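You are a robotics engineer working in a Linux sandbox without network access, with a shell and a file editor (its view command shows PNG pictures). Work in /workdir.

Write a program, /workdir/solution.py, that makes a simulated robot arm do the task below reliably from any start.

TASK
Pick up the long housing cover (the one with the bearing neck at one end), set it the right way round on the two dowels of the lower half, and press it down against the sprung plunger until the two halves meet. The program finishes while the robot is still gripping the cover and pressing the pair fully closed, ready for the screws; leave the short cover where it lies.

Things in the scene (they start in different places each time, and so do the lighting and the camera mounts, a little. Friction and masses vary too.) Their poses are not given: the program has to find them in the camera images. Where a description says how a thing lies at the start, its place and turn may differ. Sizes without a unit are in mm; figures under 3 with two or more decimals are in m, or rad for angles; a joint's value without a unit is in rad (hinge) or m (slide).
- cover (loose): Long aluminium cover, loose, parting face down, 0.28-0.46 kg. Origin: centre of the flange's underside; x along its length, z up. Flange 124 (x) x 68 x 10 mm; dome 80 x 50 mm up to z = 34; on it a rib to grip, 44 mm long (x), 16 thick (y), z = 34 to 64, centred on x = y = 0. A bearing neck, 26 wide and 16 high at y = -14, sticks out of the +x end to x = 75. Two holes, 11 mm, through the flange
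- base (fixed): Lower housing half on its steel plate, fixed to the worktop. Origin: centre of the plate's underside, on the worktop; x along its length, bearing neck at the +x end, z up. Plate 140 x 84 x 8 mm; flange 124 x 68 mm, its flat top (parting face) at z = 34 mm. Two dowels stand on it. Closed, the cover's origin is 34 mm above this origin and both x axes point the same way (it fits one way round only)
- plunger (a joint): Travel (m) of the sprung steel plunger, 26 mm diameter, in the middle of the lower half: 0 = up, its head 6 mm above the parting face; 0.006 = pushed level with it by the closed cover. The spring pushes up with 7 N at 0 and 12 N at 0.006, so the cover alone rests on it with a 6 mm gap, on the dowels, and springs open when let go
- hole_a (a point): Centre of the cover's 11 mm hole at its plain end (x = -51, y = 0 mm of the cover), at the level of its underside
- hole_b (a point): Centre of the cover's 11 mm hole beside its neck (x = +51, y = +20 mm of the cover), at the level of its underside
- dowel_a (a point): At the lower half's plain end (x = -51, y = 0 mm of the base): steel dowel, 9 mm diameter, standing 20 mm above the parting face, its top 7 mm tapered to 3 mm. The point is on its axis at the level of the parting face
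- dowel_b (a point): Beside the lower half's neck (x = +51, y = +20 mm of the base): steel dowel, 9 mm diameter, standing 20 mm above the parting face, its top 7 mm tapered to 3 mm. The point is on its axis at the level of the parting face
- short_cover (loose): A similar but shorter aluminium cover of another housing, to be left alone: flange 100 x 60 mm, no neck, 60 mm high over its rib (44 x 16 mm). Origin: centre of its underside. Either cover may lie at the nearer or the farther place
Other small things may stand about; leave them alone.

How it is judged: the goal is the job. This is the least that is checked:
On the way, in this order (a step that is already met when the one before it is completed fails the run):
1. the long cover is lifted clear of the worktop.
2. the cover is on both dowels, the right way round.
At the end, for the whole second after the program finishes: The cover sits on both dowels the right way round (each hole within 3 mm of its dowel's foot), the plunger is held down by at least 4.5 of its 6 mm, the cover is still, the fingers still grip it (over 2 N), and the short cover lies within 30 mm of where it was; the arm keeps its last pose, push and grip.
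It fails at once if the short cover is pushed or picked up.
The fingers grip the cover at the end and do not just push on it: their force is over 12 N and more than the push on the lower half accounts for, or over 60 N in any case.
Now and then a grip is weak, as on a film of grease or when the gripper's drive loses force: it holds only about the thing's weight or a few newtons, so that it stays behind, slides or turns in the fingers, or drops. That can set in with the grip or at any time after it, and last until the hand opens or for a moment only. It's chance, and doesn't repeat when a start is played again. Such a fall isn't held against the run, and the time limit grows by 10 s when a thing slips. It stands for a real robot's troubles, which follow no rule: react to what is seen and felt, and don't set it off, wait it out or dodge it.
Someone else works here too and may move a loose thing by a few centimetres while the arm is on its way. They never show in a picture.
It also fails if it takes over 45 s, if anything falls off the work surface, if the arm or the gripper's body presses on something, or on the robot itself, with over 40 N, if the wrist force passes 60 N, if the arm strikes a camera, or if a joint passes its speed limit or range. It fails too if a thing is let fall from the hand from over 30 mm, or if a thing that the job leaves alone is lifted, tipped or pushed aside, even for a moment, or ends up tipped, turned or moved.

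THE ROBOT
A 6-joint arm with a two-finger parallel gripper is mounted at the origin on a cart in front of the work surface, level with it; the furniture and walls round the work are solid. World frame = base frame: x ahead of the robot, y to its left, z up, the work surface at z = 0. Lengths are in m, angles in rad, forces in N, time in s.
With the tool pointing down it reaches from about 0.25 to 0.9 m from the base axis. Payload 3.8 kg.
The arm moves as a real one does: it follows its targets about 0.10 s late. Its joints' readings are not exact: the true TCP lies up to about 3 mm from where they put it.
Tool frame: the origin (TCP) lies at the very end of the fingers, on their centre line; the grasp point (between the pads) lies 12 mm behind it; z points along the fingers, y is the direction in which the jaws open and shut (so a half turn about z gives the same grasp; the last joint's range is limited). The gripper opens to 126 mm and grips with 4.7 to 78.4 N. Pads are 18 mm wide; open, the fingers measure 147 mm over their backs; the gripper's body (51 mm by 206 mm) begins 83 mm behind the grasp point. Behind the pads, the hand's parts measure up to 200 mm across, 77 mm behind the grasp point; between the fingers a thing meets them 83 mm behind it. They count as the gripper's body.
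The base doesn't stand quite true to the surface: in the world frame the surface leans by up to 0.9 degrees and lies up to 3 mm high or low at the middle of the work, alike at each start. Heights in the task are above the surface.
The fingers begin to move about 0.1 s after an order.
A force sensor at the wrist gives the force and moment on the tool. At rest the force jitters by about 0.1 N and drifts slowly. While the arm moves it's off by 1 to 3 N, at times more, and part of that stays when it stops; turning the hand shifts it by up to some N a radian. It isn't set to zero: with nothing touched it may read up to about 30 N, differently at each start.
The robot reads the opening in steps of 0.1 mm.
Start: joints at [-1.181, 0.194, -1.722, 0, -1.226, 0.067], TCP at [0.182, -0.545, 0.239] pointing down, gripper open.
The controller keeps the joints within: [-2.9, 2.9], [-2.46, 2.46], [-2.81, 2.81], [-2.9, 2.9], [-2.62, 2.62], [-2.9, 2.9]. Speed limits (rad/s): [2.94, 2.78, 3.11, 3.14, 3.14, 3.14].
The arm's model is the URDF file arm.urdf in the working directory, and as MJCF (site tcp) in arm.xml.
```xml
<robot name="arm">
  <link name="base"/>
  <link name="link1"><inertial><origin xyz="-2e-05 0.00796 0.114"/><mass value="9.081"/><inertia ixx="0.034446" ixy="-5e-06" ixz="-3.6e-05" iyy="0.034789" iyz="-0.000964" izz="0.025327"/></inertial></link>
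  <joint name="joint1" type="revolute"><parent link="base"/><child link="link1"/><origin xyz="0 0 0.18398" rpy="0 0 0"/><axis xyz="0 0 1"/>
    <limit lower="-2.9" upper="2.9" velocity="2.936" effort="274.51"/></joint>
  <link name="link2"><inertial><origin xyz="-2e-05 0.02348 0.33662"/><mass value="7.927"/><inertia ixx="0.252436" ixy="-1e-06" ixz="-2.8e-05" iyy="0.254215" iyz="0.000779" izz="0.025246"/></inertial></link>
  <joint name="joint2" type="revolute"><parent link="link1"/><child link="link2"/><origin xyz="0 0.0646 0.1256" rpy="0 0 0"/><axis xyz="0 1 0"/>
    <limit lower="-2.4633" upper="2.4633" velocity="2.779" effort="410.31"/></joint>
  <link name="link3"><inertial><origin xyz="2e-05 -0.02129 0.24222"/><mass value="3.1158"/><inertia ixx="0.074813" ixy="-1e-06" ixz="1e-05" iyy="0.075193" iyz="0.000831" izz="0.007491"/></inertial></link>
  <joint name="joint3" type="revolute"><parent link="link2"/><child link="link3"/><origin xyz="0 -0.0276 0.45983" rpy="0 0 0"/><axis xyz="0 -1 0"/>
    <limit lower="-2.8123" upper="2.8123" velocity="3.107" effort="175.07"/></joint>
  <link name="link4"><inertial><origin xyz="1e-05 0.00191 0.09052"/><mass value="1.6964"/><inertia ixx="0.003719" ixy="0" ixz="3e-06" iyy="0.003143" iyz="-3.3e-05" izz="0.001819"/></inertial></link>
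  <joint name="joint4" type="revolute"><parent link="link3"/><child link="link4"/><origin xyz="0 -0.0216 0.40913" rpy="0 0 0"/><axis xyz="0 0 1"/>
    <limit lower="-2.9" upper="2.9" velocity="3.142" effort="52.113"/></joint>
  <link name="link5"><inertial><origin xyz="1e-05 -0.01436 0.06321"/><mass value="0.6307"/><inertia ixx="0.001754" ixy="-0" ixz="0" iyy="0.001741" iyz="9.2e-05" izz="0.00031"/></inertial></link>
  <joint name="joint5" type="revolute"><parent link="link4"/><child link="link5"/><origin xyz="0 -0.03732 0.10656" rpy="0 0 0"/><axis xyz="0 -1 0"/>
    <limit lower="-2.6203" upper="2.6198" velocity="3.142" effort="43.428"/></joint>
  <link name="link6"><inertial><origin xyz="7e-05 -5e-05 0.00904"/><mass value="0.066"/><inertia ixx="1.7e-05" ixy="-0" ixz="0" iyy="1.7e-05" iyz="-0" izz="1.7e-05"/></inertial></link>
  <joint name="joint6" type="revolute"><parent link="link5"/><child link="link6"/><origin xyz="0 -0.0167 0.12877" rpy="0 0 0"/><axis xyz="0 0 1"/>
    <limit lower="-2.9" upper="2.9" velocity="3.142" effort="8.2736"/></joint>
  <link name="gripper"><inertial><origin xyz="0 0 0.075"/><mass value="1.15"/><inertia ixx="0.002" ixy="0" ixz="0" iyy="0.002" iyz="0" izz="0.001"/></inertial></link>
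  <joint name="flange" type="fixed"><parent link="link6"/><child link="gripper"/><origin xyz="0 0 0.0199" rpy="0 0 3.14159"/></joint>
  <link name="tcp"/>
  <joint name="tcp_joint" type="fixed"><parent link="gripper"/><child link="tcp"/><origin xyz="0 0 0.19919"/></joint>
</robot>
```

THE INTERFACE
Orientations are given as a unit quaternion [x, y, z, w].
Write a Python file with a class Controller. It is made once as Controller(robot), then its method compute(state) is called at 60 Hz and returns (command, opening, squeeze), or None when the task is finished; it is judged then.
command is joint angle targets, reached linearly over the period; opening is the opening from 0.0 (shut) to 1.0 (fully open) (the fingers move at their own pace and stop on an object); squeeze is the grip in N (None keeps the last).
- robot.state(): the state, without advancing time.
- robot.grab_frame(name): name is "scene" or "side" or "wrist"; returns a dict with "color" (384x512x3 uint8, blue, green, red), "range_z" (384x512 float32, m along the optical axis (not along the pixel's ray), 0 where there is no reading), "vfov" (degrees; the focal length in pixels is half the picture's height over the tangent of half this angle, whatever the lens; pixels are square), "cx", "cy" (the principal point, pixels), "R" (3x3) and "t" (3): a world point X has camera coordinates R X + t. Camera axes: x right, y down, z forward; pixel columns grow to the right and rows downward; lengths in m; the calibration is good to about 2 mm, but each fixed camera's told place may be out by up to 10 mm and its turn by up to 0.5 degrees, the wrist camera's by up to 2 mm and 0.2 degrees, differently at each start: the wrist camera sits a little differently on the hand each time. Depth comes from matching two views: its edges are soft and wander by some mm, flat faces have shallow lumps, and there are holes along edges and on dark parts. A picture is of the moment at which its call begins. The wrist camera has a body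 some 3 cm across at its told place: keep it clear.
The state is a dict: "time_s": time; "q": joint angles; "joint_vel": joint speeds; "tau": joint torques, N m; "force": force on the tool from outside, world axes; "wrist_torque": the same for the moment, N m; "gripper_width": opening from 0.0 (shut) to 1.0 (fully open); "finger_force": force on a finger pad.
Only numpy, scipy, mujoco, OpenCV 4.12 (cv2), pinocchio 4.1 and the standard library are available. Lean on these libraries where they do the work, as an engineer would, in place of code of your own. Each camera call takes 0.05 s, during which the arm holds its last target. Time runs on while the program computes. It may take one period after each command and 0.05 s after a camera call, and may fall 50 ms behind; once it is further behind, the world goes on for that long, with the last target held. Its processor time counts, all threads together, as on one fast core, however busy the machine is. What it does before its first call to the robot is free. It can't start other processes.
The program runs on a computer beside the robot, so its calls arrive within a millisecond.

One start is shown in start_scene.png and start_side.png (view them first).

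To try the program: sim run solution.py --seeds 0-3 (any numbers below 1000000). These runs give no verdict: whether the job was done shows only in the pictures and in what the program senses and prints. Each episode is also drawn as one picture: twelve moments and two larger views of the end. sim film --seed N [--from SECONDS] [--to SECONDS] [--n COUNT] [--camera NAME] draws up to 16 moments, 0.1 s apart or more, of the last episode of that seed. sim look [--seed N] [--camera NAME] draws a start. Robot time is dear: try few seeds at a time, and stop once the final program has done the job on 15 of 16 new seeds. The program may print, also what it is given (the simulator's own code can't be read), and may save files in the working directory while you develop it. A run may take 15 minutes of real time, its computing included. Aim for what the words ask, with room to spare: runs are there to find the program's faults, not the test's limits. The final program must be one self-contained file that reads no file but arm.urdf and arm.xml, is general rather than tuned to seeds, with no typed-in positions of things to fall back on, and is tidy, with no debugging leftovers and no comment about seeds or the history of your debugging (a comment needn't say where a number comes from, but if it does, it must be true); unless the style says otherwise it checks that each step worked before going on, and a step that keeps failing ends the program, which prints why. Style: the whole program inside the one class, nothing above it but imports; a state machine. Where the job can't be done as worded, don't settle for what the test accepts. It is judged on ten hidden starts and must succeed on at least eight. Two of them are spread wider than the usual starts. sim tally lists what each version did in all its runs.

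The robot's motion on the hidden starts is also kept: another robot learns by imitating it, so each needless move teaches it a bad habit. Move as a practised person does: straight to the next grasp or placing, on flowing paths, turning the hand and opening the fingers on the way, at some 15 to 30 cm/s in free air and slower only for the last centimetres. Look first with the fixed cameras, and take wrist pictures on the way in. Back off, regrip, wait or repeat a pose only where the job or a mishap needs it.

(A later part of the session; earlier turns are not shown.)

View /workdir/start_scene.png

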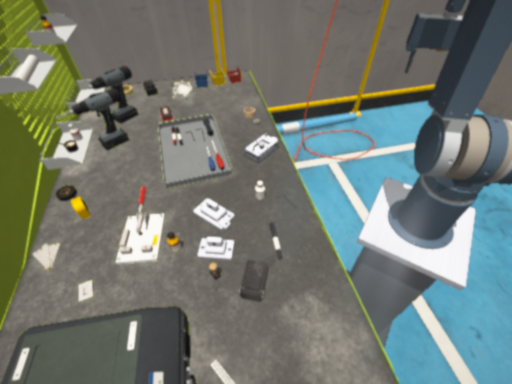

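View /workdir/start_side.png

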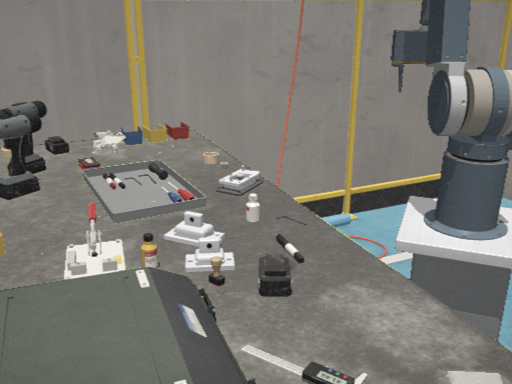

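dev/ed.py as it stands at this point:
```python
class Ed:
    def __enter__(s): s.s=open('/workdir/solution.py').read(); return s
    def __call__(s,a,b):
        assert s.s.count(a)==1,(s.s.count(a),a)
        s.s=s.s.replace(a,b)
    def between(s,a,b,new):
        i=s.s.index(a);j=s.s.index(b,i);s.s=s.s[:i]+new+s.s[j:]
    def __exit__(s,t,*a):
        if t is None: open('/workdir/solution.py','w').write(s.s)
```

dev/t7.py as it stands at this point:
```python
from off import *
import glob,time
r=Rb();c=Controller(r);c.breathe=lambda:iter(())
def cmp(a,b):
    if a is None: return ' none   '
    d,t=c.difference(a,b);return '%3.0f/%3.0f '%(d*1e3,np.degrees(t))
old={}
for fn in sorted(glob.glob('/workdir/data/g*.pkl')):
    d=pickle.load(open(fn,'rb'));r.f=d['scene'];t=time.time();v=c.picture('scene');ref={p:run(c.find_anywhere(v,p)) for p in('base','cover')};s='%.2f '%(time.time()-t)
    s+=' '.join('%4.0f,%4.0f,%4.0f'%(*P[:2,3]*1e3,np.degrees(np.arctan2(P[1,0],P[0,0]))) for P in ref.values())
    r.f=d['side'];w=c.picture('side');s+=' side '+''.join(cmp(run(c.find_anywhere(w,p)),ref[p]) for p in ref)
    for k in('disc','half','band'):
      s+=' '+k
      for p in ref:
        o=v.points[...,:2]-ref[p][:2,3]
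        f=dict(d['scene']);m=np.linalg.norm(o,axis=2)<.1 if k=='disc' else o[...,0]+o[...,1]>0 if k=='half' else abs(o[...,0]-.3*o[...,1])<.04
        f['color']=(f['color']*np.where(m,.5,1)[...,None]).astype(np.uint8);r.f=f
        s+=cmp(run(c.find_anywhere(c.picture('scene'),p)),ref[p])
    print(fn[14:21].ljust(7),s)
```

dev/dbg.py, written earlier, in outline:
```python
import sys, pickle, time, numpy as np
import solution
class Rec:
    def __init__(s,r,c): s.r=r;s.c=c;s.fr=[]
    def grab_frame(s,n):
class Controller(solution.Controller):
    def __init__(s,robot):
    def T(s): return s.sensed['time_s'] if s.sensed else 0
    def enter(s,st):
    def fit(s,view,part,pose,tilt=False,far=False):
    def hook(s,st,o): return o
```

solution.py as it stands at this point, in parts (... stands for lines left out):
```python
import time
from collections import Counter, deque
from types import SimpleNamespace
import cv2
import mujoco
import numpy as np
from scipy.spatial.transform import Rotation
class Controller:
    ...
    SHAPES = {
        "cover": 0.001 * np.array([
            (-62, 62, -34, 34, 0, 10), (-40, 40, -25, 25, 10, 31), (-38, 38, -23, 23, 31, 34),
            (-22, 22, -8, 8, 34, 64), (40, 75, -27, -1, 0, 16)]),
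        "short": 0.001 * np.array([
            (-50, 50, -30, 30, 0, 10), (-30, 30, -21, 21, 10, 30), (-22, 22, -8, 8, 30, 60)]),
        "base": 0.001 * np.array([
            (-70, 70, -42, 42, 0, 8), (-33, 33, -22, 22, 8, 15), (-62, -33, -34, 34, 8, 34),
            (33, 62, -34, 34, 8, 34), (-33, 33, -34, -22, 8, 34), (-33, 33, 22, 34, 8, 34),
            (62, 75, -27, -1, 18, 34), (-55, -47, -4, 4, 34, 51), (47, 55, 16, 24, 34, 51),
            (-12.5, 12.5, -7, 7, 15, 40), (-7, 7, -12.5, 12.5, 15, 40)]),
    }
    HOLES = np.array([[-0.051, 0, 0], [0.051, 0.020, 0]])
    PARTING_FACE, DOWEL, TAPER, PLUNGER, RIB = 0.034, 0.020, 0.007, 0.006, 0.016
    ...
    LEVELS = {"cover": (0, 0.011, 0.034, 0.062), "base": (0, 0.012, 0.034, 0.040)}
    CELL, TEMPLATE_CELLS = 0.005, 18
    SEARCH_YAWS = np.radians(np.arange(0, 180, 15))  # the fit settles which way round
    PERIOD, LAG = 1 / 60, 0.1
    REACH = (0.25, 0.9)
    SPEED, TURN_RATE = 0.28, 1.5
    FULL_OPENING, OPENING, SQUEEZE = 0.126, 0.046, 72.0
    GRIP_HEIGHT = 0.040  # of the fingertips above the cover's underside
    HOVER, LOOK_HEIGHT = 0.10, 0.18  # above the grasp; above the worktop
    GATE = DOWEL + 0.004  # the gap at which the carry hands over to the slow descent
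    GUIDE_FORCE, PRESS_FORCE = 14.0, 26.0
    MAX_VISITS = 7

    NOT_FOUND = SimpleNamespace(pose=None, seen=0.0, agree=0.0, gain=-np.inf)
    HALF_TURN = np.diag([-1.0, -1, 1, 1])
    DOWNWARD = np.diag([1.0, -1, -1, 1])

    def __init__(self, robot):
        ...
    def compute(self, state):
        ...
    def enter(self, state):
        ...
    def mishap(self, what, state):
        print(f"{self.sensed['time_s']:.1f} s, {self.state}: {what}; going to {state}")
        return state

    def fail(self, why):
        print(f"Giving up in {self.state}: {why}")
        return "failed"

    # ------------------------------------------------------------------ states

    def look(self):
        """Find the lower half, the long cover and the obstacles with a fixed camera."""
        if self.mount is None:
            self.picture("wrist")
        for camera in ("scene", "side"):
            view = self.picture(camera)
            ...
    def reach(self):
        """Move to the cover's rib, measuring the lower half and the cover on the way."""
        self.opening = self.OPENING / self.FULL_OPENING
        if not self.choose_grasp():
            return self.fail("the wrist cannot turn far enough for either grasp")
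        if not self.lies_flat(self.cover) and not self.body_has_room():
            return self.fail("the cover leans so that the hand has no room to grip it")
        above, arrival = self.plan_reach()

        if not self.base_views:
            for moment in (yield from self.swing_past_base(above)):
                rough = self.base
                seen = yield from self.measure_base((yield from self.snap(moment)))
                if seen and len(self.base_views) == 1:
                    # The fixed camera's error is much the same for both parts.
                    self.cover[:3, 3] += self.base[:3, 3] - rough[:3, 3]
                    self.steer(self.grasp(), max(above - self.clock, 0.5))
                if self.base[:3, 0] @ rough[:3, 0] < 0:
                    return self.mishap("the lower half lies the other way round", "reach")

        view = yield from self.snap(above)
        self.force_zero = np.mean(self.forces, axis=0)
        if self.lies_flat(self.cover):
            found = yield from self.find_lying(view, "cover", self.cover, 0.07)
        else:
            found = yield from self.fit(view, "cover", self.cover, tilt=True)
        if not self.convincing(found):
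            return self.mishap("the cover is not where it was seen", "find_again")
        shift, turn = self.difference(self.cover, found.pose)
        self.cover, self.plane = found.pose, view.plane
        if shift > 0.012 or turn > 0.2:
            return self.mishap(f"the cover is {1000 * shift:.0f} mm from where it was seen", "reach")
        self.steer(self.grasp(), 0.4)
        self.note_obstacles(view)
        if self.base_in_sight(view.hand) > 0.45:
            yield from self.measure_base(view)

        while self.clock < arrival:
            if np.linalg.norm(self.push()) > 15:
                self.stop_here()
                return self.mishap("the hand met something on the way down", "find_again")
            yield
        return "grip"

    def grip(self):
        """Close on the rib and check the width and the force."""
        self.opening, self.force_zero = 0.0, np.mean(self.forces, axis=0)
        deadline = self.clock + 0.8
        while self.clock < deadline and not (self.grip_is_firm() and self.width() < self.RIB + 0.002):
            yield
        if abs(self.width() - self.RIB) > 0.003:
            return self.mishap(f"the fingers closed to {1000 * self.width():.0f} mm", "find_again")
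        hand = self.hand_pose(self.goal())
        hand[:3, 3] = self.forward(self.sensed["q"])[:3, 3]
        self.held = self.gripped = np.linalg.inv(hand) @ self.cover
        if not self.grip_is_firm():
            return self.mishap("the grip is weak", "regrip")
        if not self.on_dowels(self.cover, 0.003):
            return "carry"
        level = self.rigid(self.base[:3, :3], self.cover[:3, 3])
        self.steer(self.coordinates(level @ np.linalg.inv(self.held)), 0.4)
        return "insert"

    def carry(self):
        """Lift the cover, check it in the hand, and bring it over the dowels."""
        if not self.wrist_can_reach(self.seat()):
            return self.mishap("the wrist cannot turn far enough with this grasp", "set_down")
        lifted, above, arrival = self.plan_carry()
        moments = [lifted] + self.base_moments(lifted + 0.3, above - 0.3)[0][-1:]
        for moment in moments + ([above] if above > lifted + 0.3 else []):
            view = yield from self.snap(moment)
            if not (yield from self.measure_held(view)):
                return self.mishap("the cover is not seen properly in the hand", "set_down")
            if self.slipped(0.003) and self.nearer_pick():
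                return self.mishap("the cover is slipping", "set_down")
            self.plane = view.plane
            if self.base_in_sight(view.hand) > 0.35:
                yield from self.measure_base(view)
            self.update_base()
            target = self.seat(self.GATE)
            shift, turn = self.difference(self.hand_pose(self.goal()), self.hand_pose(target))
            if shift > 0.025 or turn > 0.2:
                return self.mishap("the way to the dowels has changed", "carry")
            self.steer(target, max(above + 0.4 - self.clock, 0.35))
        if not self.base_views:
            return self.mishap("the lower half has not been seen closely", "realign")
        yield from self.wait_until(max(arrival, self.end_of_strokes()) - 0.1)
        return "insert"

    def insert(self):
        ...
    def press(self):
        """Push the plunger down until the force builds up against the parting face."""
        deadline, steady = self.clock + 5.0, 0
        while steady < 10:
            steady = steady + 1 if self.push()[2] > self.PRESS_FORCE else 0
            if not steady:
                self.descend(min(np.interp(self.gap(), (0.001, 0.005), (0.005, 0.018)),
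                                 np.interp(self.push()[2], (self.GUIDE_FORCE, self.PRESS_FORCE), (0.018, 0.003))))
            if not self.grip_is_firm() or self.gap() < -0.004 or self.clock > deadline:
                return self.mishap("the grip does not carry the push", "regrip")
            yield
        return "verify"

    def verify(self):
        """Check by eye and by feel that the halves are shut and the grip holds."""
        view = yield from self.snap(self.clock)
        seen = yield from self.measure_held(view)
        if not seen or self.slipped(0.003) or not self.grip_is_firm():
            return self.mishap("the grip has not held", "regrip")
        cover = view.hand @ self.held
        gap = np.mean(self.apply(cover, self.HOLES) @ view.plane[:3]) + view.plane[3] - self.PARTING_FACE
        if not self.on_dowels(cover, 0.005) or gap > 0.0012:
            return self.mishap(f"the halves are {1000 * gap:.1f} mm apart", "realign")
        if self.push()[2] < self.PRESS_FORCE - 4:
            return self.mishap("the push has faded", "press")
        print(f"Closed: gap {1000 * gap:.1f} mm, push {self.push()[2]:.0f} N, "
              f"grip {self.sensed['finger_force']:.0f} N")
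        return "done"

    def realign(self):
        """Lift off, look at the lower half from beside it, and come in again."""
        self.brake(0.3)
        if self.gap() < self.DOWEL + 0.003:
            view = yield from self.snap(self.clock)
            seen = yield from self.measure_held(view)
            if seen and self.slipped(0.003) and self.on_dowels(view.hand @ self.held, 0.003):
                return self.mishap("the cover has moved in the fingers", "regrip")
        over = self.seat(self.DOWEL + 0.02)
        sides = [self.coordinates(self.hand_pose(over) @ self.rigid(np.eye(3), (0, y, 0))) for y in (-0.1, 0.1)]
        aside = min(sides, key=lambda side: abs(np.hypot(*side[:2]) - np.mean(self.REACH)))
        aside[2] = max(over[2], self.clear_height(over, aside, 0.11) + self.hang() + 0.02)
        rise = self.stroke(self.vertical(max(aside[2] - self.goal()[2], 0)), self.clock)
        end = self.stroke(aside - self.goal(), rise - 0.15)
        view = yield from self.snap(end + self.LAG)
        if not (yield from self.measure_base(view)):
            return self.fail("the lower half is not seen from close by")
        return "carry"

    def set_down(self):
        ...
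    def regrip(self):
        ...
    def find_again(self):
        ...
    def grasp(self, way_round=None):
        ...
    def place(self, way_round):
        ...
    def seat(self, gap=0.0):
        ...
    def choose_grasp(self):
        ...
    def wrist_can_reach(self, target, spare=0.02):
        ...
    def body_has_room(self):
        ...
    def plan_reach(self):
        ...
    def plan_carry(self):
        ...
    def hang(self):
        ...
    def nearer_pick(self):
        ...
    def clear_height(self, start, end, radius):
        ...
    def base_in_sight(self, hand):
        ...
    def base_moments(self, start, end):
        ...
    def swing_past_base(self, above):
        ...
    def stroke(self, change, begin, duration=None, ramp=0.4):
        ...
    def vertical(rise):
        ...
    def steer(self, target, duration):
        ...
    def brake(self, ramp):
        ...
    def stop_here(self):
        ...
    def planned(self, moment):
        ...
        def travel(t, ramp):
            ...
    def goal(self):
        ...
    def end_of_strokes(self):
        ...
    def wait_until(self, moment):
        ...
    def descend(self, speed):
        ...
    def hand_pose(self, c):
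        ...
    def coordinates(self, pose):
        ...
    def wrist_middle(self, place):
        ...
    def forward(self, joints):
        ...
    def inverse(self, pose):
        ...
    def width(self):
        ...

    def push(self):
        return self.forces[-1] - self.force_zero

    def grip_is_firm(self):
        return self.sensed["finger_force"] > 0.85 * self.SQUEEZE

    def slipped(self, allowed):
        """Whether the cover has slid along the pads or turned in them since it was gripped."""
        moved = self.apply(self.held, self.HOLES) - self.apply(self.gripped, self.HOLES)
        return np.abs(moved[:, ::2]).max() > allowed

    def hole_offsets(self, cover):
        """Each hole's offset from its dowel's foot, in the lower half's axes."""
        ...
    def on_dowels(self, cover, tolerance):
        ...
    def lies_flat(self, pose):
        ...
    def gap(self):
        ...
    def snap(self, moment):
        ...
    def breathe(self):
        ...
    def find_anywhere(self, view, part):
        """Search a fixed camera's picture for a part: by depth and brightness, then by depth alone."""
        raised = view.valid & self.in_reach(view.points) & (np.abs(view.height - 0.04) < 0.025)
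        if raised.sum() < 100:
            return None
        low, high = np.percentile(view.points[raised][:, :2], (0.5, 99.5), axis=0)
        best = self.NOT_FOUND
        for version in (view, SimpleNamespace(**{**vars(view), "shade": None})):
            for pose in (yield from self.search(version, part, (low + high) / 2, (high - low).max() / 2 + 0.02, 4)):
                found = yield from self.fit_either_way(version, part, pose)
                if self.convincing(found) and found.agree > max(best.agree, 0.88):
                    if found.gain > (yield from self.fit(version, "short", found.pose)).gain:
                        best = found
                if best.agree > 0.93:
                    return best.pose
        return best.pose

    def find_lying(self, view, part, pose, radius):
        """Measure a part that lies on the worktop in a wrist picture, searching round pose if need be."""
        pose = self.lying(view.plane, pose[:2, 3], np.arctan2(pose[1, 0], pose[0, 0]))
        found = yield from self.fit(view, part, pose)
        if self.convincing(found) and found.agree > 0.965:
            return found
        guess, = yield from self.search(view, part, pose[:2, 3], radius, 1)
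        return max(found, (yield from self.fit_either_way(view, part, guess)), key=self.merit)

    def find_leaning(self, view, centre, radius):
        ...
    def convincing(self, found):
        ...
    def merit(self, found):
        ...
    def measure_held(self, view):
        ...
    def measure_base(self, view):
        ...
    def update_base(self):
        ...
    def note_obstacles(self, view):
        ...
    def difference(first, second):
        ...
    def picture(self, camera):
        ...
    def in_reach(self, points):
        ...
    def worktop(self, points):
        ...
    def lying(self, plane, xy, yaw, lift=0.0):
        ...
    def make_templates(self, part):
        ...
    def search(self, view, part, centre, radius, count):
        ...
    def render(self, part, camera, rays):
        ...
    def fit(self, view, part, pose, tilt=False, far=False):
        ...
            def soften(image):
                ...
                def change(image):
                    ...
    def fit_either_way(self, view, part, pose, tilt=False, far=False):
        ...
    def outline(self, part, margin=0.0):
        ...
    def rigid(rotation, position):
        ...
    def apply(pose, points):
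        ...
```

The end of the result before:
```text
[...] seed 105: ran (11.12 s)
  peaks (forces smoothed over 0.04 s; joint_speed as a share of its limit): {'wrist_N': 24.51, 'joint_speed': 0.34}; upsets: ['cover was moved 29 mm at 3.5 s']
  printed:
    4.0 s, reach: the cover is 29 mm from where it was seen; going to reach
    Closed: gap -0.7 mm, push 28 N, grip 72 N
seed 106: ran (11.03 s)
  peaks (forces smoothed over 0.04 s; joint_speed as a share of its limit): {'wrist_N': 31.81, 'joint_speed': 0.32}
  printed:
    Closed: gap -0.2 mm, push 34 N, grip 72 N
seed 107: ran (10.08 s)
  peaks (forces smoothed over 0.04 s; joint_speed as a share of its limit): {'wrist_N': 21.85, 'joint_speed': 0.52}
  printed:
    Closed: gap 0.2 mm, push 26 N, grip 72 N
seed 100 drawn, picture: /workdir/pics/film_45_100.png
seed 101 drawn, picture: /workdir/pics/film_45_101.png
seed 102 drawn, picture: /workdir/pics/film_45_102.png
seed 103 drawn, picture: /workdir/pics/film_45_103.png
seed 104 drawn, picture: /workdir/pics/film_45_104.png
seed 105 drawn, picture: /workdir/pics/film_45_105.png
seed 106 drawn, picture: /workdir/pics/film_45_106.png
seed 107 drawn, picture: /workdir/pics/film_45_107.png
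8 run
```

```bash
cd /workdir; sim run dev/dbg.py --seeds 100
```

View /workdir/pics/film_45_100.png

```text
seed 100: ran (10.17 s)
  peaks (forces smoothed over 0.04 s; joint_speed as a share of its limit): {'wrist_N': 24.51, 'joint_speed': 0.34}
  printed:
      3.38 reach base [584.5  64.7   3.2] yaw -105.9 s0.96 a0.99 hyaw -110 inhand [ -37.  -141.4  168.3] [ 0.4 -0.2 -3.7]
      3.75 reach cover [431.8 214.8   3. ] yaw -115.3 s0.92 a0.98 hyaw -115 inhand [-25.5  13.9 154.2] [ 0.1 -0.3  0.4]
      3.80 reach base [584.6  63.6   2.7] yaw -106.1 s0.56 a0.96 hyaw -115 inhand [  47.2 -188.4  155.4] [ 0.1 -0.3 -8.8]
      5.38 carry cover [424.7 209.8  36.8] yaw -115.4 s0.76 a0.97 hyaw -115 inhand [ 0.6 -0.6 41.2] [-0.4 -0.2  0.1]
      5.88 carry cover [471.  174.3  89. ] yaw -112.7 s0.75 a0.97 hyaw -113 inhand [ 0.6 -0.7 41.2] [-0.5 -0.1  0.1]
      5.93 carry base [584.2  64.    3. ] yaw -105.9 s0.59 a0.96 hyaw -113 inhand [  60.4 -147.   127.3] [-0.1 -0.1 -6.6]
      6.20 carry cover [534.1 111.2  88.6] yaw -109.1 s0.75 a0.97 hyaw -109 inhand [ 0.6 -0.9 41.2] [-0.5  0.4  0.2]
      6.27 carry base [584.1  65.    3.5] yaw -105.9 s0.70 a1.00 hyaw -109 inhand [ 29.2 -62.6 126.3] [ 0.  -0.1 -2.9]
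      8.87 verify cover [584.5  64.1  37.5] yaw -106.0 s0.77 a0.98 hyaw -106 inhand [ 0.5 -0.6 41.2] [-0.5 -0.   0.1]
    Closed: gap -0.5 mm, push 28 N, grip 72 N
    295204 look@0.00 reach@0.47 grip@4.52 carry@4.80 insert@6.68 press@7.67 verify@8.73 done@8.87
    final hole offsets  [-0.4  0.4 -0.2 -0.4  0.4 -0.2]
    max side 5.4 max z 28.4 final [-5.2 -1.1 28.3] torque(Ncm) [-11.8 109.    0.5] carry top 130
seed 100 drawn, picture: /workdir/pics/film_46_100.png
1 run
```

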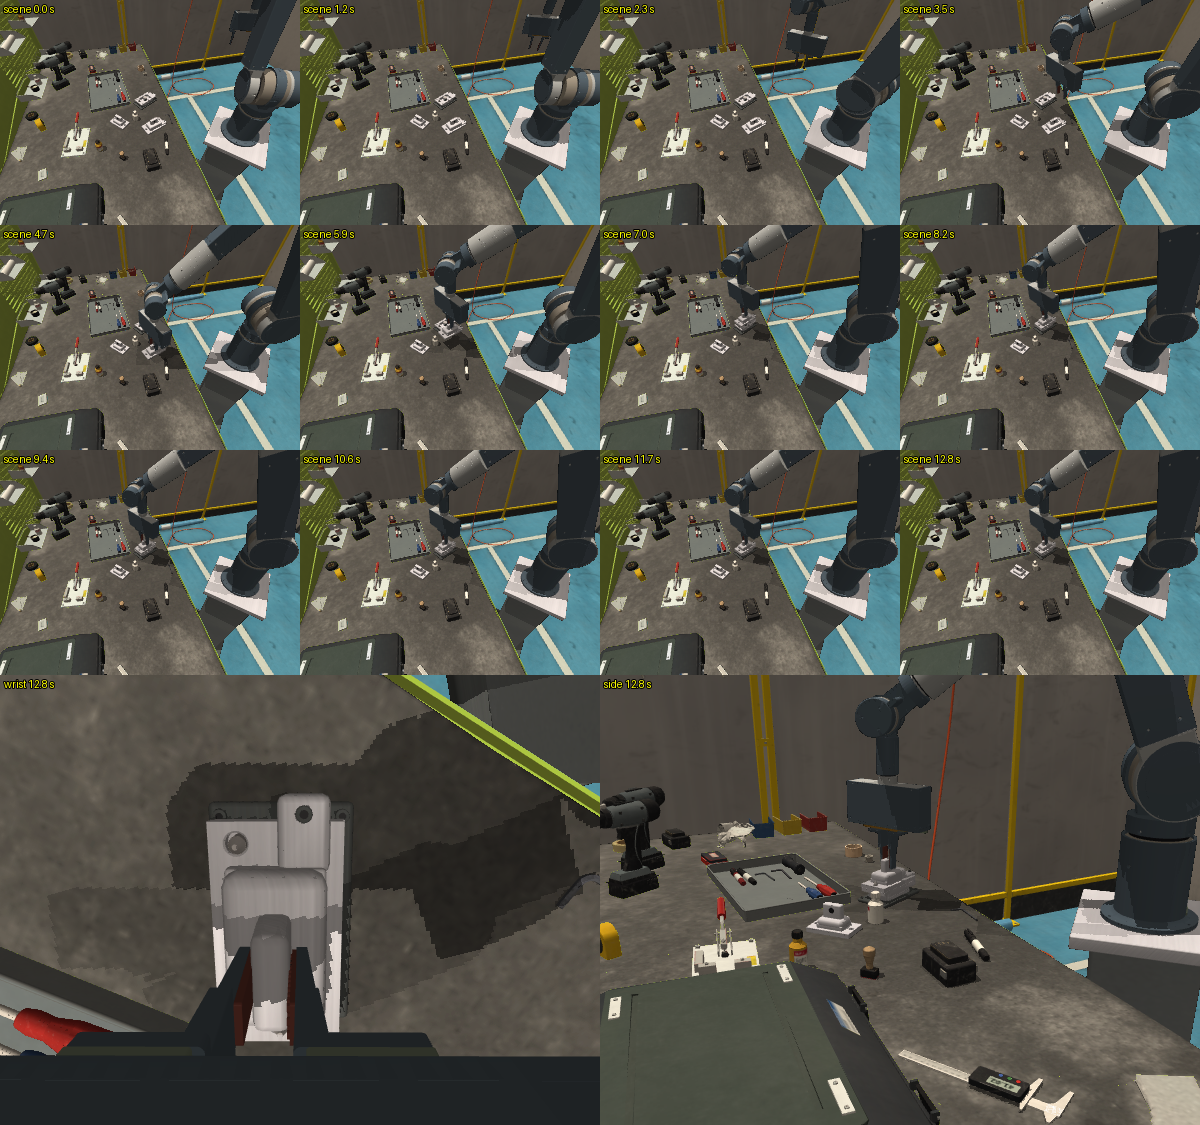

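```bash
cd /workdir/dev; python - <<'E'
from ed import Ed
with Ed() as rep:
    rep('''        seen = yield from self.measure_held(view)
        if not seen or self.slipped(0.003) or not self.grip_is_firm():
            return self.mishap("the grip has not held", "regrip")
''','''        if not (yield from self.measure_held(view)):
            return self.mishap("the cover is not seen properly in the hand", "regrip")
        if self.slip() > self.MAX_SLIP or not self.grip_is_firm():
            return self.mishap(f"slip {1000 * self.slip():.1f} mm, grip {self.sensed['finger_force']:.0f} N", "regrip")
''')
    rep('''if self.slipped(0.003) and self.nearer_pick():
                return self.mishap("the cover is slipping", "set_down")''','''if self.slip() > self.MAX_SLIP and self.nearer_pick():
                return self.mishap(f"the cover has slipped {1000 * self.slip():.1f} mm", "set_down")''')
    rep("seen and self.slipped(0.003) and","seen and self.slip() > self.MAX_SLIP and")
    rep('''    def slipped(self, allowed):
        """Whether the cover has slid along the pads or turned in them since it was gripped."""''','''    def slip(self):
        """How far the cover's holes have moved by sliding or turning in the pads since it was gripped."""''')
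    rep(".max() > allowed",".max()")
    rep("    MAX_VISITS = 7","    MAX_SLIP = 0.003\n    MAX_VISITS = 7")
    rep("/ 2 + 0.02, 4)):","/ 2 + 0.02, 6)):")
    rep('''                return self.mishap("the grip does not carry the push", "regrip")''','''                return self.mishap(f"the grip ({self.sensed['finger_force']:.0f} N) does not carry the push", "regrip")''')
E
python t7.py | cut -c1-7,70- | grep -c none; cd ..; awk 'length>120' solution.py; grep -n slipped solution.py; sim run solution.py --seeds 200-207 | grep -v drawn
```

```text
0
220:                return self.mishap(f"the cover has slipped {1000 * self.slip():.1f} mm", "set_down")
seed 200: ran (11.05 s)
  peaks (forces smoothed over 0.04 s; joint_speed as a share of its limit): {'wrist_N': 25.42, 'joint_speed': 0.69}
  printed:
    Closed: gap -1.2 mm, push 28 N, grip 72 N
seed 201: ran (11.25 s)
  peaks (forces smoothed over 0.04 s; joint_speed as a share of its limit): {'wrist_N': 32.58, 'joint_speed': 0.26}
  printed:
    Closed: gap -0.6 mm, push 33 N, grip 72 N
seed 202: ran (11.3 s)
  peaks (forces smoothed over 0.04 s; joint_speed as a share of its limit): {'wrist_N': 23.84, 'joint_speed': 0.3}
  printed:
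    Closed: gap -0.5 mm, push 28 N, grip 72 N
seed 203: ran (11.45 s)
  peaks (forces smoothed over 0.04 s; joint_speed as a share of its limit): {'wrist_N': 25.67, 'joint_speed': 0.52}; upsets: ['cover was moved 23 mm at 3.9 s']
  printed:
    4.2 s, reach: the cover is 22 mm from where it was seen; going to reach
    Closed: gap -0.8 mm, push 28 N, grip 72 N
seed 204: ran (13.98 s)
  peaks (forces smoothed over 0.04 s; joint_speed as a share of its limit): {'wrist_N': 29.71, 'joint_speed': 0.64}
  printed:
    5.5 s, carry: the grip has weakened; going to set_down
    Closed: gap -0.7 mm, push 33 N, grip 72 N
seed 205: ran (10.92 s)
  peaks (forces smoothed over 0.04 s; joint_speed as a share of its limit): {'wrist_N': 24.92, 'joint_speed': 0.42}; upsets: ['cover was moved 21 mm at 3.5 s']
  printed:
    4.1 s, reach: the cover is 26 mm from where it was seen; going to reach
    Closed: gap -0.6 mm, push 28 N, grip 72 N
seed 206: ran (11.43 s)
  peaks (forces smoothed over 0.04 s; joint_speed as a share of its limit): {'wrist_N': 24.99, 'joint_speed': 0.51}; upsets: ['cover was moved 22 mm at 3.8 s']
  printed:
    4.2 s, reach: the cover is 21 mm from where it was seen; going to reach
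    Closed: gap -0.6 mm, push 28 N, grip 72 N
seed 207: ran (10.77 s)
  peaks (forces smoothed over 0.04 s; joint_speed as a share of its limit): {'wrist_N': 28.36, 'joint_speed': 0.71}; upsets: ['cover was moved 16 mm at 3.2 s']
  printed:
    4.0 s, reach: the cover is 18 mm from where it was seen; going to reach
    Closed: gap 0.0 mm, push 30 N, grip 72 N
8 run
```

```bash
cd /workdir/dev; python - <<'E'
from ed import Ed
with Ed() as rep:
    rep.between('''        if self.lies_flat(self.cover):
            found = yield from self.find_lying(view, "cover", self.cover, 0.07)''','''        while self.clock < arrival:''','''        found = yield from self.find_cover(view)
        if not self.as_expected(found):
            return self.follow_cover(found)
        self.cover, self.plane = found.pose, view.plane
        self.steer(self.grasp(), 0.4)
        self.note_obstacles(view)
        if self.base_in_sight(view.hand) > 0.45:
            yield from self.measure_base(view)

        # A last look while the fingers can still stop above the rib, should the cover have been moved.
        view = yield from self.snap(above + 0.25)
        if not self.as_expected((yield from self.fit(view, "cover", self.cover, tilt=True))):
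            self.stop_here()
            return self.follow_cover((yield from self.find_cover(view)))

''')
    rep('''    def grip(self):''','''    def follow_cover(self, found):
        """The state to go to when the cover is not where the hand was heading."""
        if not self.convincing(found):
            return self.mishap("the cover is not where it was seen", "find_again")
        shift, _ = self.difference(self.cover, found.pose)
        self.cover = found.pose
        return self.mishap(f"the cover is {1000 * shift:.0f} mm from where it was seen", "reach")

    def grip(self):''')
    rep('''    def find_lying(''','''    def find_cover(self, view):
        """Measure the cover near its last known pose."""
        if self.lies_flat(self.cover):
            return (yield from self.find_lying(view, "cover", self.cover, 0.07))
        return (yield from self.fit(view, "cover", self.cover, tilt=True))

    def as_expected(self, found):
        """Whether the cover was found near enough to its last known pose to carry on."""
        if not self.convincing(found):
            return False
        shift, turn = self.difference(self.cover, found.pose)
        return shift < 0.012 and turn < 0.2

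    def find_lying(''')
    rep('''        if not self.as_expected((yield from self.fit(view, "cover", self.cover, tilt=True))):
            self.stop_here()
            return self.follow_cover((yield from self.find_cover(view)))
''','''        found = yield from self.fit(view, "cover", self.cover, tilt=not self.lies_flat(self.cover))
        if not self.as_expected(found):
            self.stop_here()
            return self.follow_cover((yield from self.find_cover(view)))
        self.cover = found.pose
        self.steer(self.grasp(), 0.35)
''')
    rep("gap > 0.0012","gap > 0.001")
    i=rep.s.index("    def follow_cover");j=rep.s.index("    def grip(self)");blk=rep.s[i:j];rep.s=rep.s[:i]+rep.s[j:]
    rep("    # ------------------------------------------------------------------ states\n",blk+"    # ------------------------------------------------------------------ states\n")
E
cat > fL.py <<'E'
import sys
sys.path.insert(0,'/workdir/dev')
import dbg
class Controller(dbg.Controller):
    def note_obstacles(s,v):
        super().note_obstacles(v)
        if v.hand is not None and s.visits['reach']==1:
            s.cover[:3,3]+=s.cover[:3,1]*.024; s.steer(s.grasp(),.3); print('LATE SHIFT',s.T())
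E
cd ..; sim run dev/fL.py --seeds 201; sim run dev/dbg.py --seeds 203
```

```text
seed 201: ran (11.97 s)
  peaks (forces smoothed over 0.04 s; joint_speed as a share of its limit): {'wrist_N': 25.93, 'joint_speed': 0.25}
  printed:
      3.58 reach base [624.1 -44.1   2.8] yaw -86.9 s0.46 a1.00 hyaw -14 inhand [147.6  91.2 166.7] [ 0.2  0.2 54.6]
      4.25 reach cover [500.5 303.4   4. ] yaw 0.6 s0.98 a0.98 hyaw 0 inhand [  4.9 -22.7 146.4] [ 0.3 -0.1 -0.5]
    LATE SHIFT 4.25
      4.50 reach cover [500.4 303.3   3.9] yaw 0.6 s0.96 a0.98 hyaw 2 inhand [  3.6   6.4 118.6] [ 0.3 -0.1  1.1]
      4.55 reach cover [500.4 303.3   3.9] yaw 0.6 s0.96 a0.98 hyaw 2 inhand [  3.6   6.4 118.6] [ 0.3 -0.1  1.1]
    4.5 s, reach: the cover is 24 mm from where it was seen; going to reach
      4.77 reach cover [500.  303.6   3.9] yaw 0.7 s0.91 a0.98 hyaw 2 inhand [ 3.7 16.6 93.1] [-0.1  0.1  0.8]
      5.00 reach cover [500.2 303.5   3.9] yaw 0.4 s0.95 a0.98 hyaw 1 inhand [ 0.5  4.4 97.7] [0.1 0.  0.6]
      6.53 carry cover [494.8 299.7  43.9] yaw 0.3 s0.74 a0.96 hyaw 0 inhand [-0.4 -0.9 40.3] [-0.2 -0.2  0.1]
      7.53 carry cover [563.5 122.7  94.1] yaw -45.7 s0.74 a0.96 hyaw -45 inhand [-0.5 -1.1 40.3] [-0.2  0.   0.3]
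      7.90 carry cover [599.   25.   95.4] yaw -69.7 s0.74 a0.97 hyaw -70 inhand [-0.2 -0.8 40.4] [-0.3 -0.4  0.1]
      7.95 carry base [625.  -44.1   3.2] yaw -87.1 s0.54 a1.00 hyaw -70 inhand [ 73.7   0.  132.5] [ 0.5  0.  17.2]
      10.67 verify cover [625.4 -45.5  36.8] yaw -87.0 s0.75 a0.97 hyaw -87 inhand [-0.3 -0.6 40.3] [-0.5 -0.5 -0. ]
    Closed: gap -0.6 mm, push 28 N, grip 72 N
    158463 look@0.00 reach@0.57 reach@4.55 grip@5.65 carry@5.93 insert@8.38 press@9.37 verify@10.53 done@10.67
    final hole offsets  [ 0.2  0.9 -0.3  0.2  0.8 -0.3]
    max side 5.2 max z 28.0 final [-4.5  2.2 27.9] torque(Ncm) [ 35.5 120.3   2.2] carry top 136
seed 201 drawn, picture: /workdir/pics/film_55_201.png
1 run
seed 203: ran (11.47 s)
  peaks (forces smoothed over 0.04 s; joint_speed as a share of its limit): {'wrist_N': 26.05, 'joint_speed': 0.53}; upsets: ['cover was moved 23 mm at 3.9 s']
  printed:
      3.73 reach base [636.6   7.1   1.5] yaw -99.3 s0.87 a1.00 hyaw 1 inhand [ 75.1 143.  170. ] [ 0.1  0.3 56.3]
      4.18 reach cover [522.8 337.1   2.8] yaw -165.0 s0.88 a0.98 hyaw 13 inhand [ -6.6 -51.5 151.3] [0.2 0.1 2. ]
    4.2 s, reach: the cover is 22 mm from where it was seen; going to reach
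      4.40 reach cover [522.9 337.2   2.8] yaw -165.2 s0.95 a0.98 hyaw 15 inhand [ -5.6 -21.2 125.6] [ 0.4  0.1 -0.4]
      4.67 reach cover [523.  337.    2.8] yaw -165.3 s0.98 a0.98 hyaw 15 inhand [-2.8 -3.5 98.9] [ 0.2  0.2 -0.5]
      6.10 carry cover [515.9 333.1  25.5] yaw -165.2 s0.71 a0.97 hyaw 15 inhand [-0.1 -0.3 40.1] [-0.3 -0.1 -0. ]
      6.98 carry cover [575.9 179.6  90. ] yaw -133.1 s0.71 a0.97 hyaw 47 inhand [-0.  -0.2 40.1] [-0.3 -0.1 -0.1]
      7.02 carry base [636.3   5.9   1.5] yaw -99.2 s0.65 a0.95 hyaw 47 inhand [-86.5 162.6 127.7] [-0.3 -0.2 31.9]
      7.38 carry cover [611.1  77.6  92.4] yaw -112.2 s0.70 a0.97 hyaw 67 inhand [-0.1  0.2 40.1] [-0.3 -0.4  0.6]
      10.17 verify cover [637.1   6.1  35.5] yaw -99.2 s0.72 a0.98 hyaw 81 inhand [ 0.2 -0.4 40.2] [-0.4  0.   0.1]
    Closed: gap -0.8 mm, push 28 N, grip 72 N
    336703 look@0.00 reach@0.42 reach@4.18 grip@5.28 carry@5.57 insert@7.87 press@8.87 verify@10.03 done@10.17
    final hole offsets  [-0.3  0.8 -0.6 -0.3  0.7 -0.6]
    max side 8.5 max z 28.3 final [-5.   6.8 28.3] torque(Ncm) [135.  138.4  -3.7] carry top 133
seed 203 drawn, picture: /workdir/pics/film_56_203.png
1 run
```

```bash
cd /workdir/dev; python pl.py 336703; cd ..; sim run solution.py --seeds 300-307 | grep -v drawn
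```

View /workdir/pics/a.png

```text
seed 300: ran (12.47 s)
  peaks (forces smoothed over 0.04 s; joint_speed as a share of its limit): {'wrist_N': 24.56, 'joint_speed': 0.65}; upsets: ['cover was moved 15 mm at 3.5 s']
  printed:
    4.1 s, reach: the cover is 13 mm from where it was seen; going to reach
    Closed: gap -0.3 mm, push 27 N, grip 72 N
seed 301: ran (12.37 s)
  peaks (forces smoothed over 0.04 s; joint_speed as a share of its limit): {'wrist_N': 25.04, 'joint_speed': 0.24}; upsets: ['cover was moved 23 mm at 3.8 s']
  printed:
    4.6 s, reach: the cover is 19 mm from where it was seen; going to reach
    Closed: gap -0.5 mm, push 28 N, grip 72 N
seed 302: ran (11.18 s)
  peaks (forces smoothed over 0.04 s; joint_speed as a share of its limit): {'wrist_N': 25.32, 'joint_speed': 0.46}; upsets: ['cover was moved 35 mm at 3.2 s']
  printed:
    3.9 s, reach: the cover is 31 mm from where it was seen; going to reach
    Closed: gap -0.5 mm, push 29 N, grip 72 N
seed 303: ran (11.22 s)
  peaks (forces smoothed over 0.04 s; joint_speed as a share of its limit): {'wrist_N': 27.58, 'joint_speed': 0.25}
  printed:
    Closed: gap 0.0 mm, push 30 N, grip 72 N
seed 304: ran (11.37 s)
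  peaks (forces smoothed over 0.04 s; joint_speed as a share of its limit): {'wrist_N': 26.39, 'joint_speed': 0.46}
  printed:
    Closed: gap -0.6 mm, push 29 N, grip 72 N
seed 305: ran (12.07 s)
  peaks (forces smoothed over 0.04 s; joint_speed as a share of its limit): {'wrist_N': 25.69, 'joint_speed': 0.67}; upsets: ['cover was moved 32 mm at 3.5 s']
  printed:
    4.4 s, reach: the cover is 30 mm from where it was seen; going to reach
    Closed: gap -0.0 mm, push 29 N, grip 72 N
seed 306: ran (11.05 s)
  peaks (forces smoothed over 0.04 s; joint_speed as a share of its limit): {'wrist_N': 25.97, 'joint_speed': 0.23}; upsets: ['cover was moved 31 mm at 3.2 s']
  printed:
    4.1 s, reach: the cover is 30 mm from where it was seen; going to reach
    Closed: gap -0.6 mm, push 28 N, grip 72 N
seed 307: ran (11.43 s)
  peaks (forces smoothed over 0.04 s; joint_speed as a share of its limit): {'wrist_N': 25.87, 'joint_speed': 0.43}
  printed:
    Closed: gap -0.3 mm, push 28 N, grip 72 N
8 run
```

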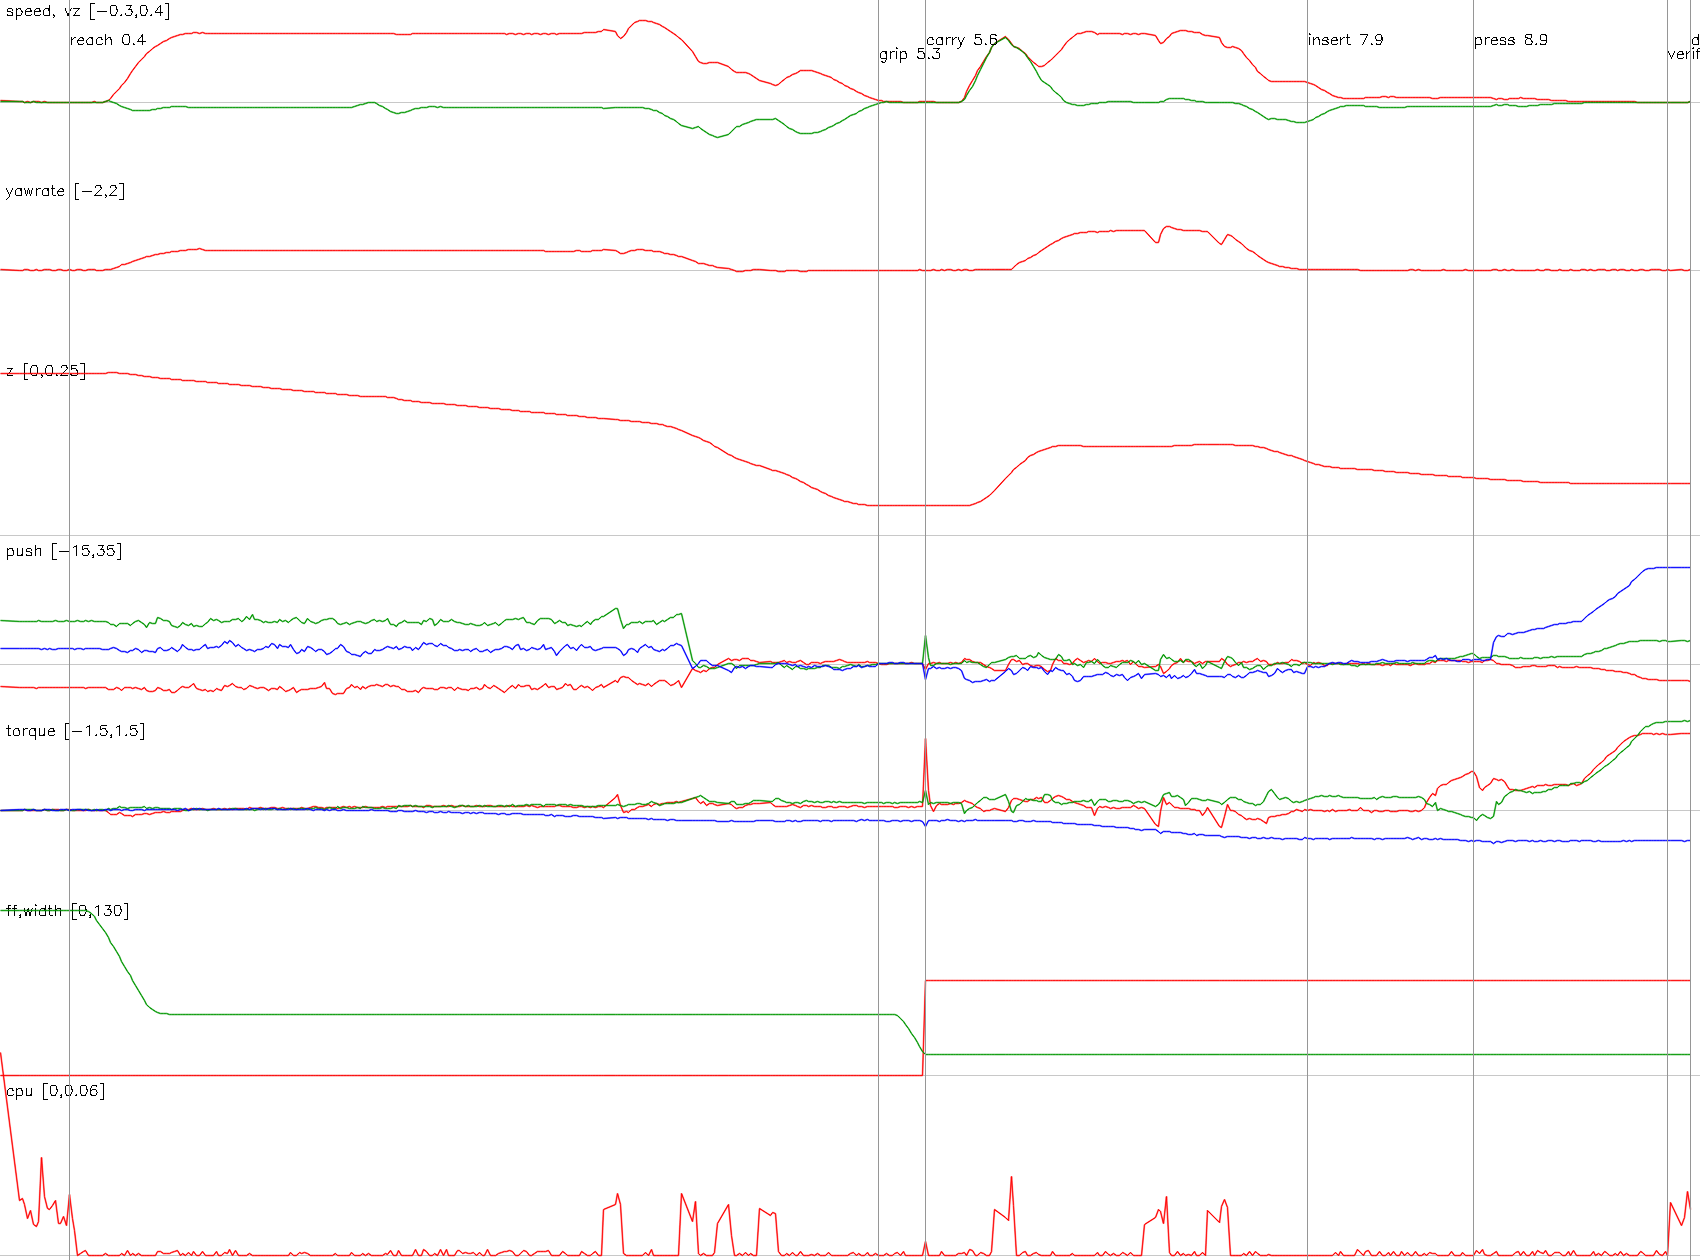

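```bash
cd /workdir; sim run solution.py --seeds 308-315 | grep -v drawn; python - <<'E'
import glob,cv2,numpy as np
im=[]
for s in range(300,316):
    a=cv2.imread(glob.glob(f'/workdir/pics/film_*_{s}.png')[-1]);b=np.hstack([a[770:1060,180:380],a[800:1090,740:1030]]);cv2.putText(b,str(s),(4,18),0,.6,(0,255,255),2);im.append(b)
cv2.imwrite('/workdir/pics/a.png',np.vstack([np.hstack(im[i:i+4]) for i in range(0,16,4)]))
E
sim tally solution.py | tail -20
```

View /workdir/pics/a.png

```text
seed 308: ran (10.65 s)
  peaks (forces smoothed over 0.04 s; joint_speed as a share of its limit): {'wrist_N': 35.05, 'joint_speed': 0.32}; upsets: ['cover was moved 21 mm at 3.2 s']
  printed:
    4.0 s, reach: the cover is 25 mm from where it was seen; going to reach
    Closed: gap -0.1 mm, push 37 N, grip 72 N
seed 309: ran (11.63 s)
  peaks (forces smoothed over 0.04 s; joint_speed as a share of its limit): {'wrist_N': 25.48, 'joint_speed': 0.32}
  printed:
    4.2 s, reach: the cover is 12 mm from where it was seen; going to reach
    Closed: gap -0.8 mm, push 28 N, grip 72 N
seed 310: ran (10.15 s)
  peaks (forces smoothed over 0.04 s; joint_speed as a share of its limit): {'wrist_N': 26.47, 'joint_speed': 0.41}
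  printed:
    Closed: gap -0.7 mm, push 30 N, grip 72 N
seed 311: ran (13.27 s)
  peaks (forces smoothed over 0.04 s; joint_speed as a share of its limit): {'wrist_N': 25.63, 'joint_speed': 0.57}
  printed:
    7.5 s, carry: the lower half has not been seen closely; going to realign
    Closed: gap -0.5 mm, push 28 N, grip 72 N
seed 312: ran (11.35 s)
  peaks (forces smoothed over 0.04 s; joint_speed as a share of its limit): {'wrist_N': 32.83, 'joint_speed': 0.38}; upsets: ['cover was moved 31 mm at 3.7 s']
  printed:
    4.2 s, reach: the cover is 28 mm from where it was seen; going to reach
    Closed: gap -0.3 mm, push 34 N, grip 72 N
seed 313: ran (10.88 s)
  peaks (forces smoothed over 0.04 s; joint_speed as a share of its limit): {'wrist_N': 25.37, 'joint_speed': 0.73}; upsets: ['cover was moved 16 mm at 3.3 s']
  printed:
    4.2 s, reach: the cover is 16 mm from where it was seen; going to reach
    Closed: gap -0.4 mm, push 29 N, grip 72 N
seed 314: ran (11.53 s)
  peaks (forces smoothed over 0.04 s; joint_speed as a share of its limit): {'wrist_N': 27.81, 'joint_speed': 0.7}; upsets: ['cover was moved 18 mm at 3.4 s']
  printed:
    4.0 s, reach: the cover is 15 mm from where it was seen; going to reach
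    Closed: gap -0.2 mm, push 30 N, grip 72 N
seed 315: ran (9.98 s)
  peaks (forces smoothed over 0.04 s; joint_speed as a share of its limit): {'wrist_N': 25.3, 'joint_speed': 0.53}
  printed:
    Closed: gap -0.6 mm, push 29 N, grip 72 N
8 run
versions 1-7: 28 runs
version 8, dev/fB.py: 1 runs, on seeds 10; peak wrist force 28 N, highest fall 0 mm, largest shift of a thing to be left alone 0 mm
version 9, dev/fC.py: 2 runs, on seeds 11; peak wrist force 39 N, highest fall 0 mm, largest shift of a thing to be left alone 0 mm
version 10, dev/fF.py: 2 runs, on seeds 12; peak wrist force 41 N, highest fall 0 mm, largest shift of a thing to be left alone 0 mm
version 11, dev/fA.py: 1 runs, on seeds 9; peak wrist force 26 N, highest fall 25 mm, largest shift of a thing to be left alone 87 mm
version 12, dev/fG.py: 1 runs, on seeds 13; peak wrist force 6 N, highest fall 16 mm, largest shift of a thing to be left alone 0 mm
version 13, dev/fH.py: 1 runs, on seeds 14; peak wrist force 28 N, highest fall 0 mm, largest shift of a thing to be left alone 0 mm
version 14, dev/fB.py: 1 runs, on seeds 15; peak wrist force 33 N, highest fall 0 mm, largest shift of a thing to be left alone 0 mm
version 15, solution.py: 8 runs, on seeds 100-107; peak wrist force 38 N, highest fall 1 mm, largest shift of a thing to be left alone 0 mm
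version 16, dev/dbg.py: 2 runs, on seeds 100,203; peak wrist force 26 N, highest fall 0 mm, largest shift of a thing to be left alone 0 mm
version 17, solution.py: 8 runs, on seeds 200-207; peak wrist force 33 N, highest fall 0 mm, largest shift of a thing to be left alone 0 mm
version 18, dev/fL.py: 1 runs, on seeds 201; peak wrist force 26 N, highest fall 0 mm, largest shift of a thing to be left alone 0 mm
version 19, solution.py as it stands: 16 runs, on seeds 300-315; peak wrist force 35 N, highest fall 0 mm, largest shift of a thing to be left alone 0 mm
```

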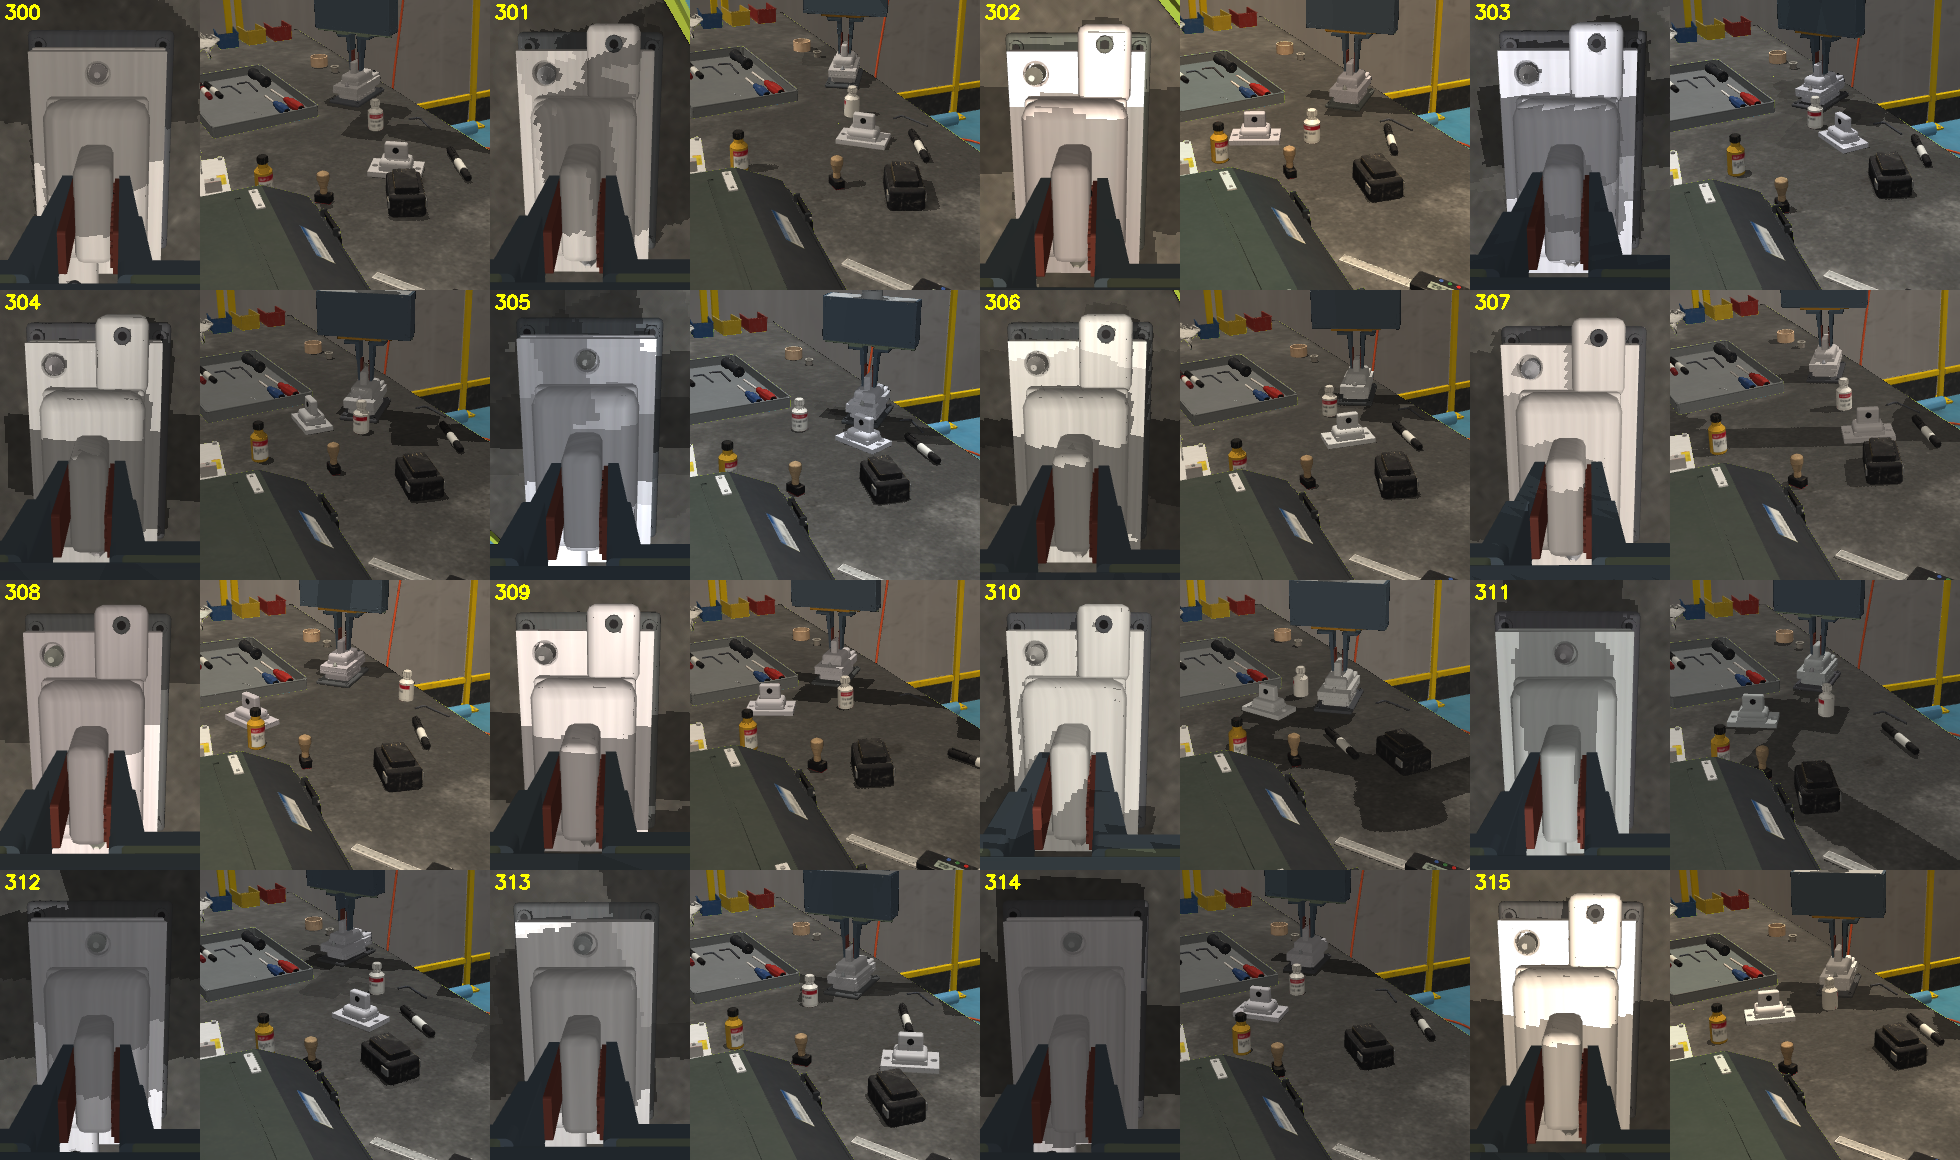

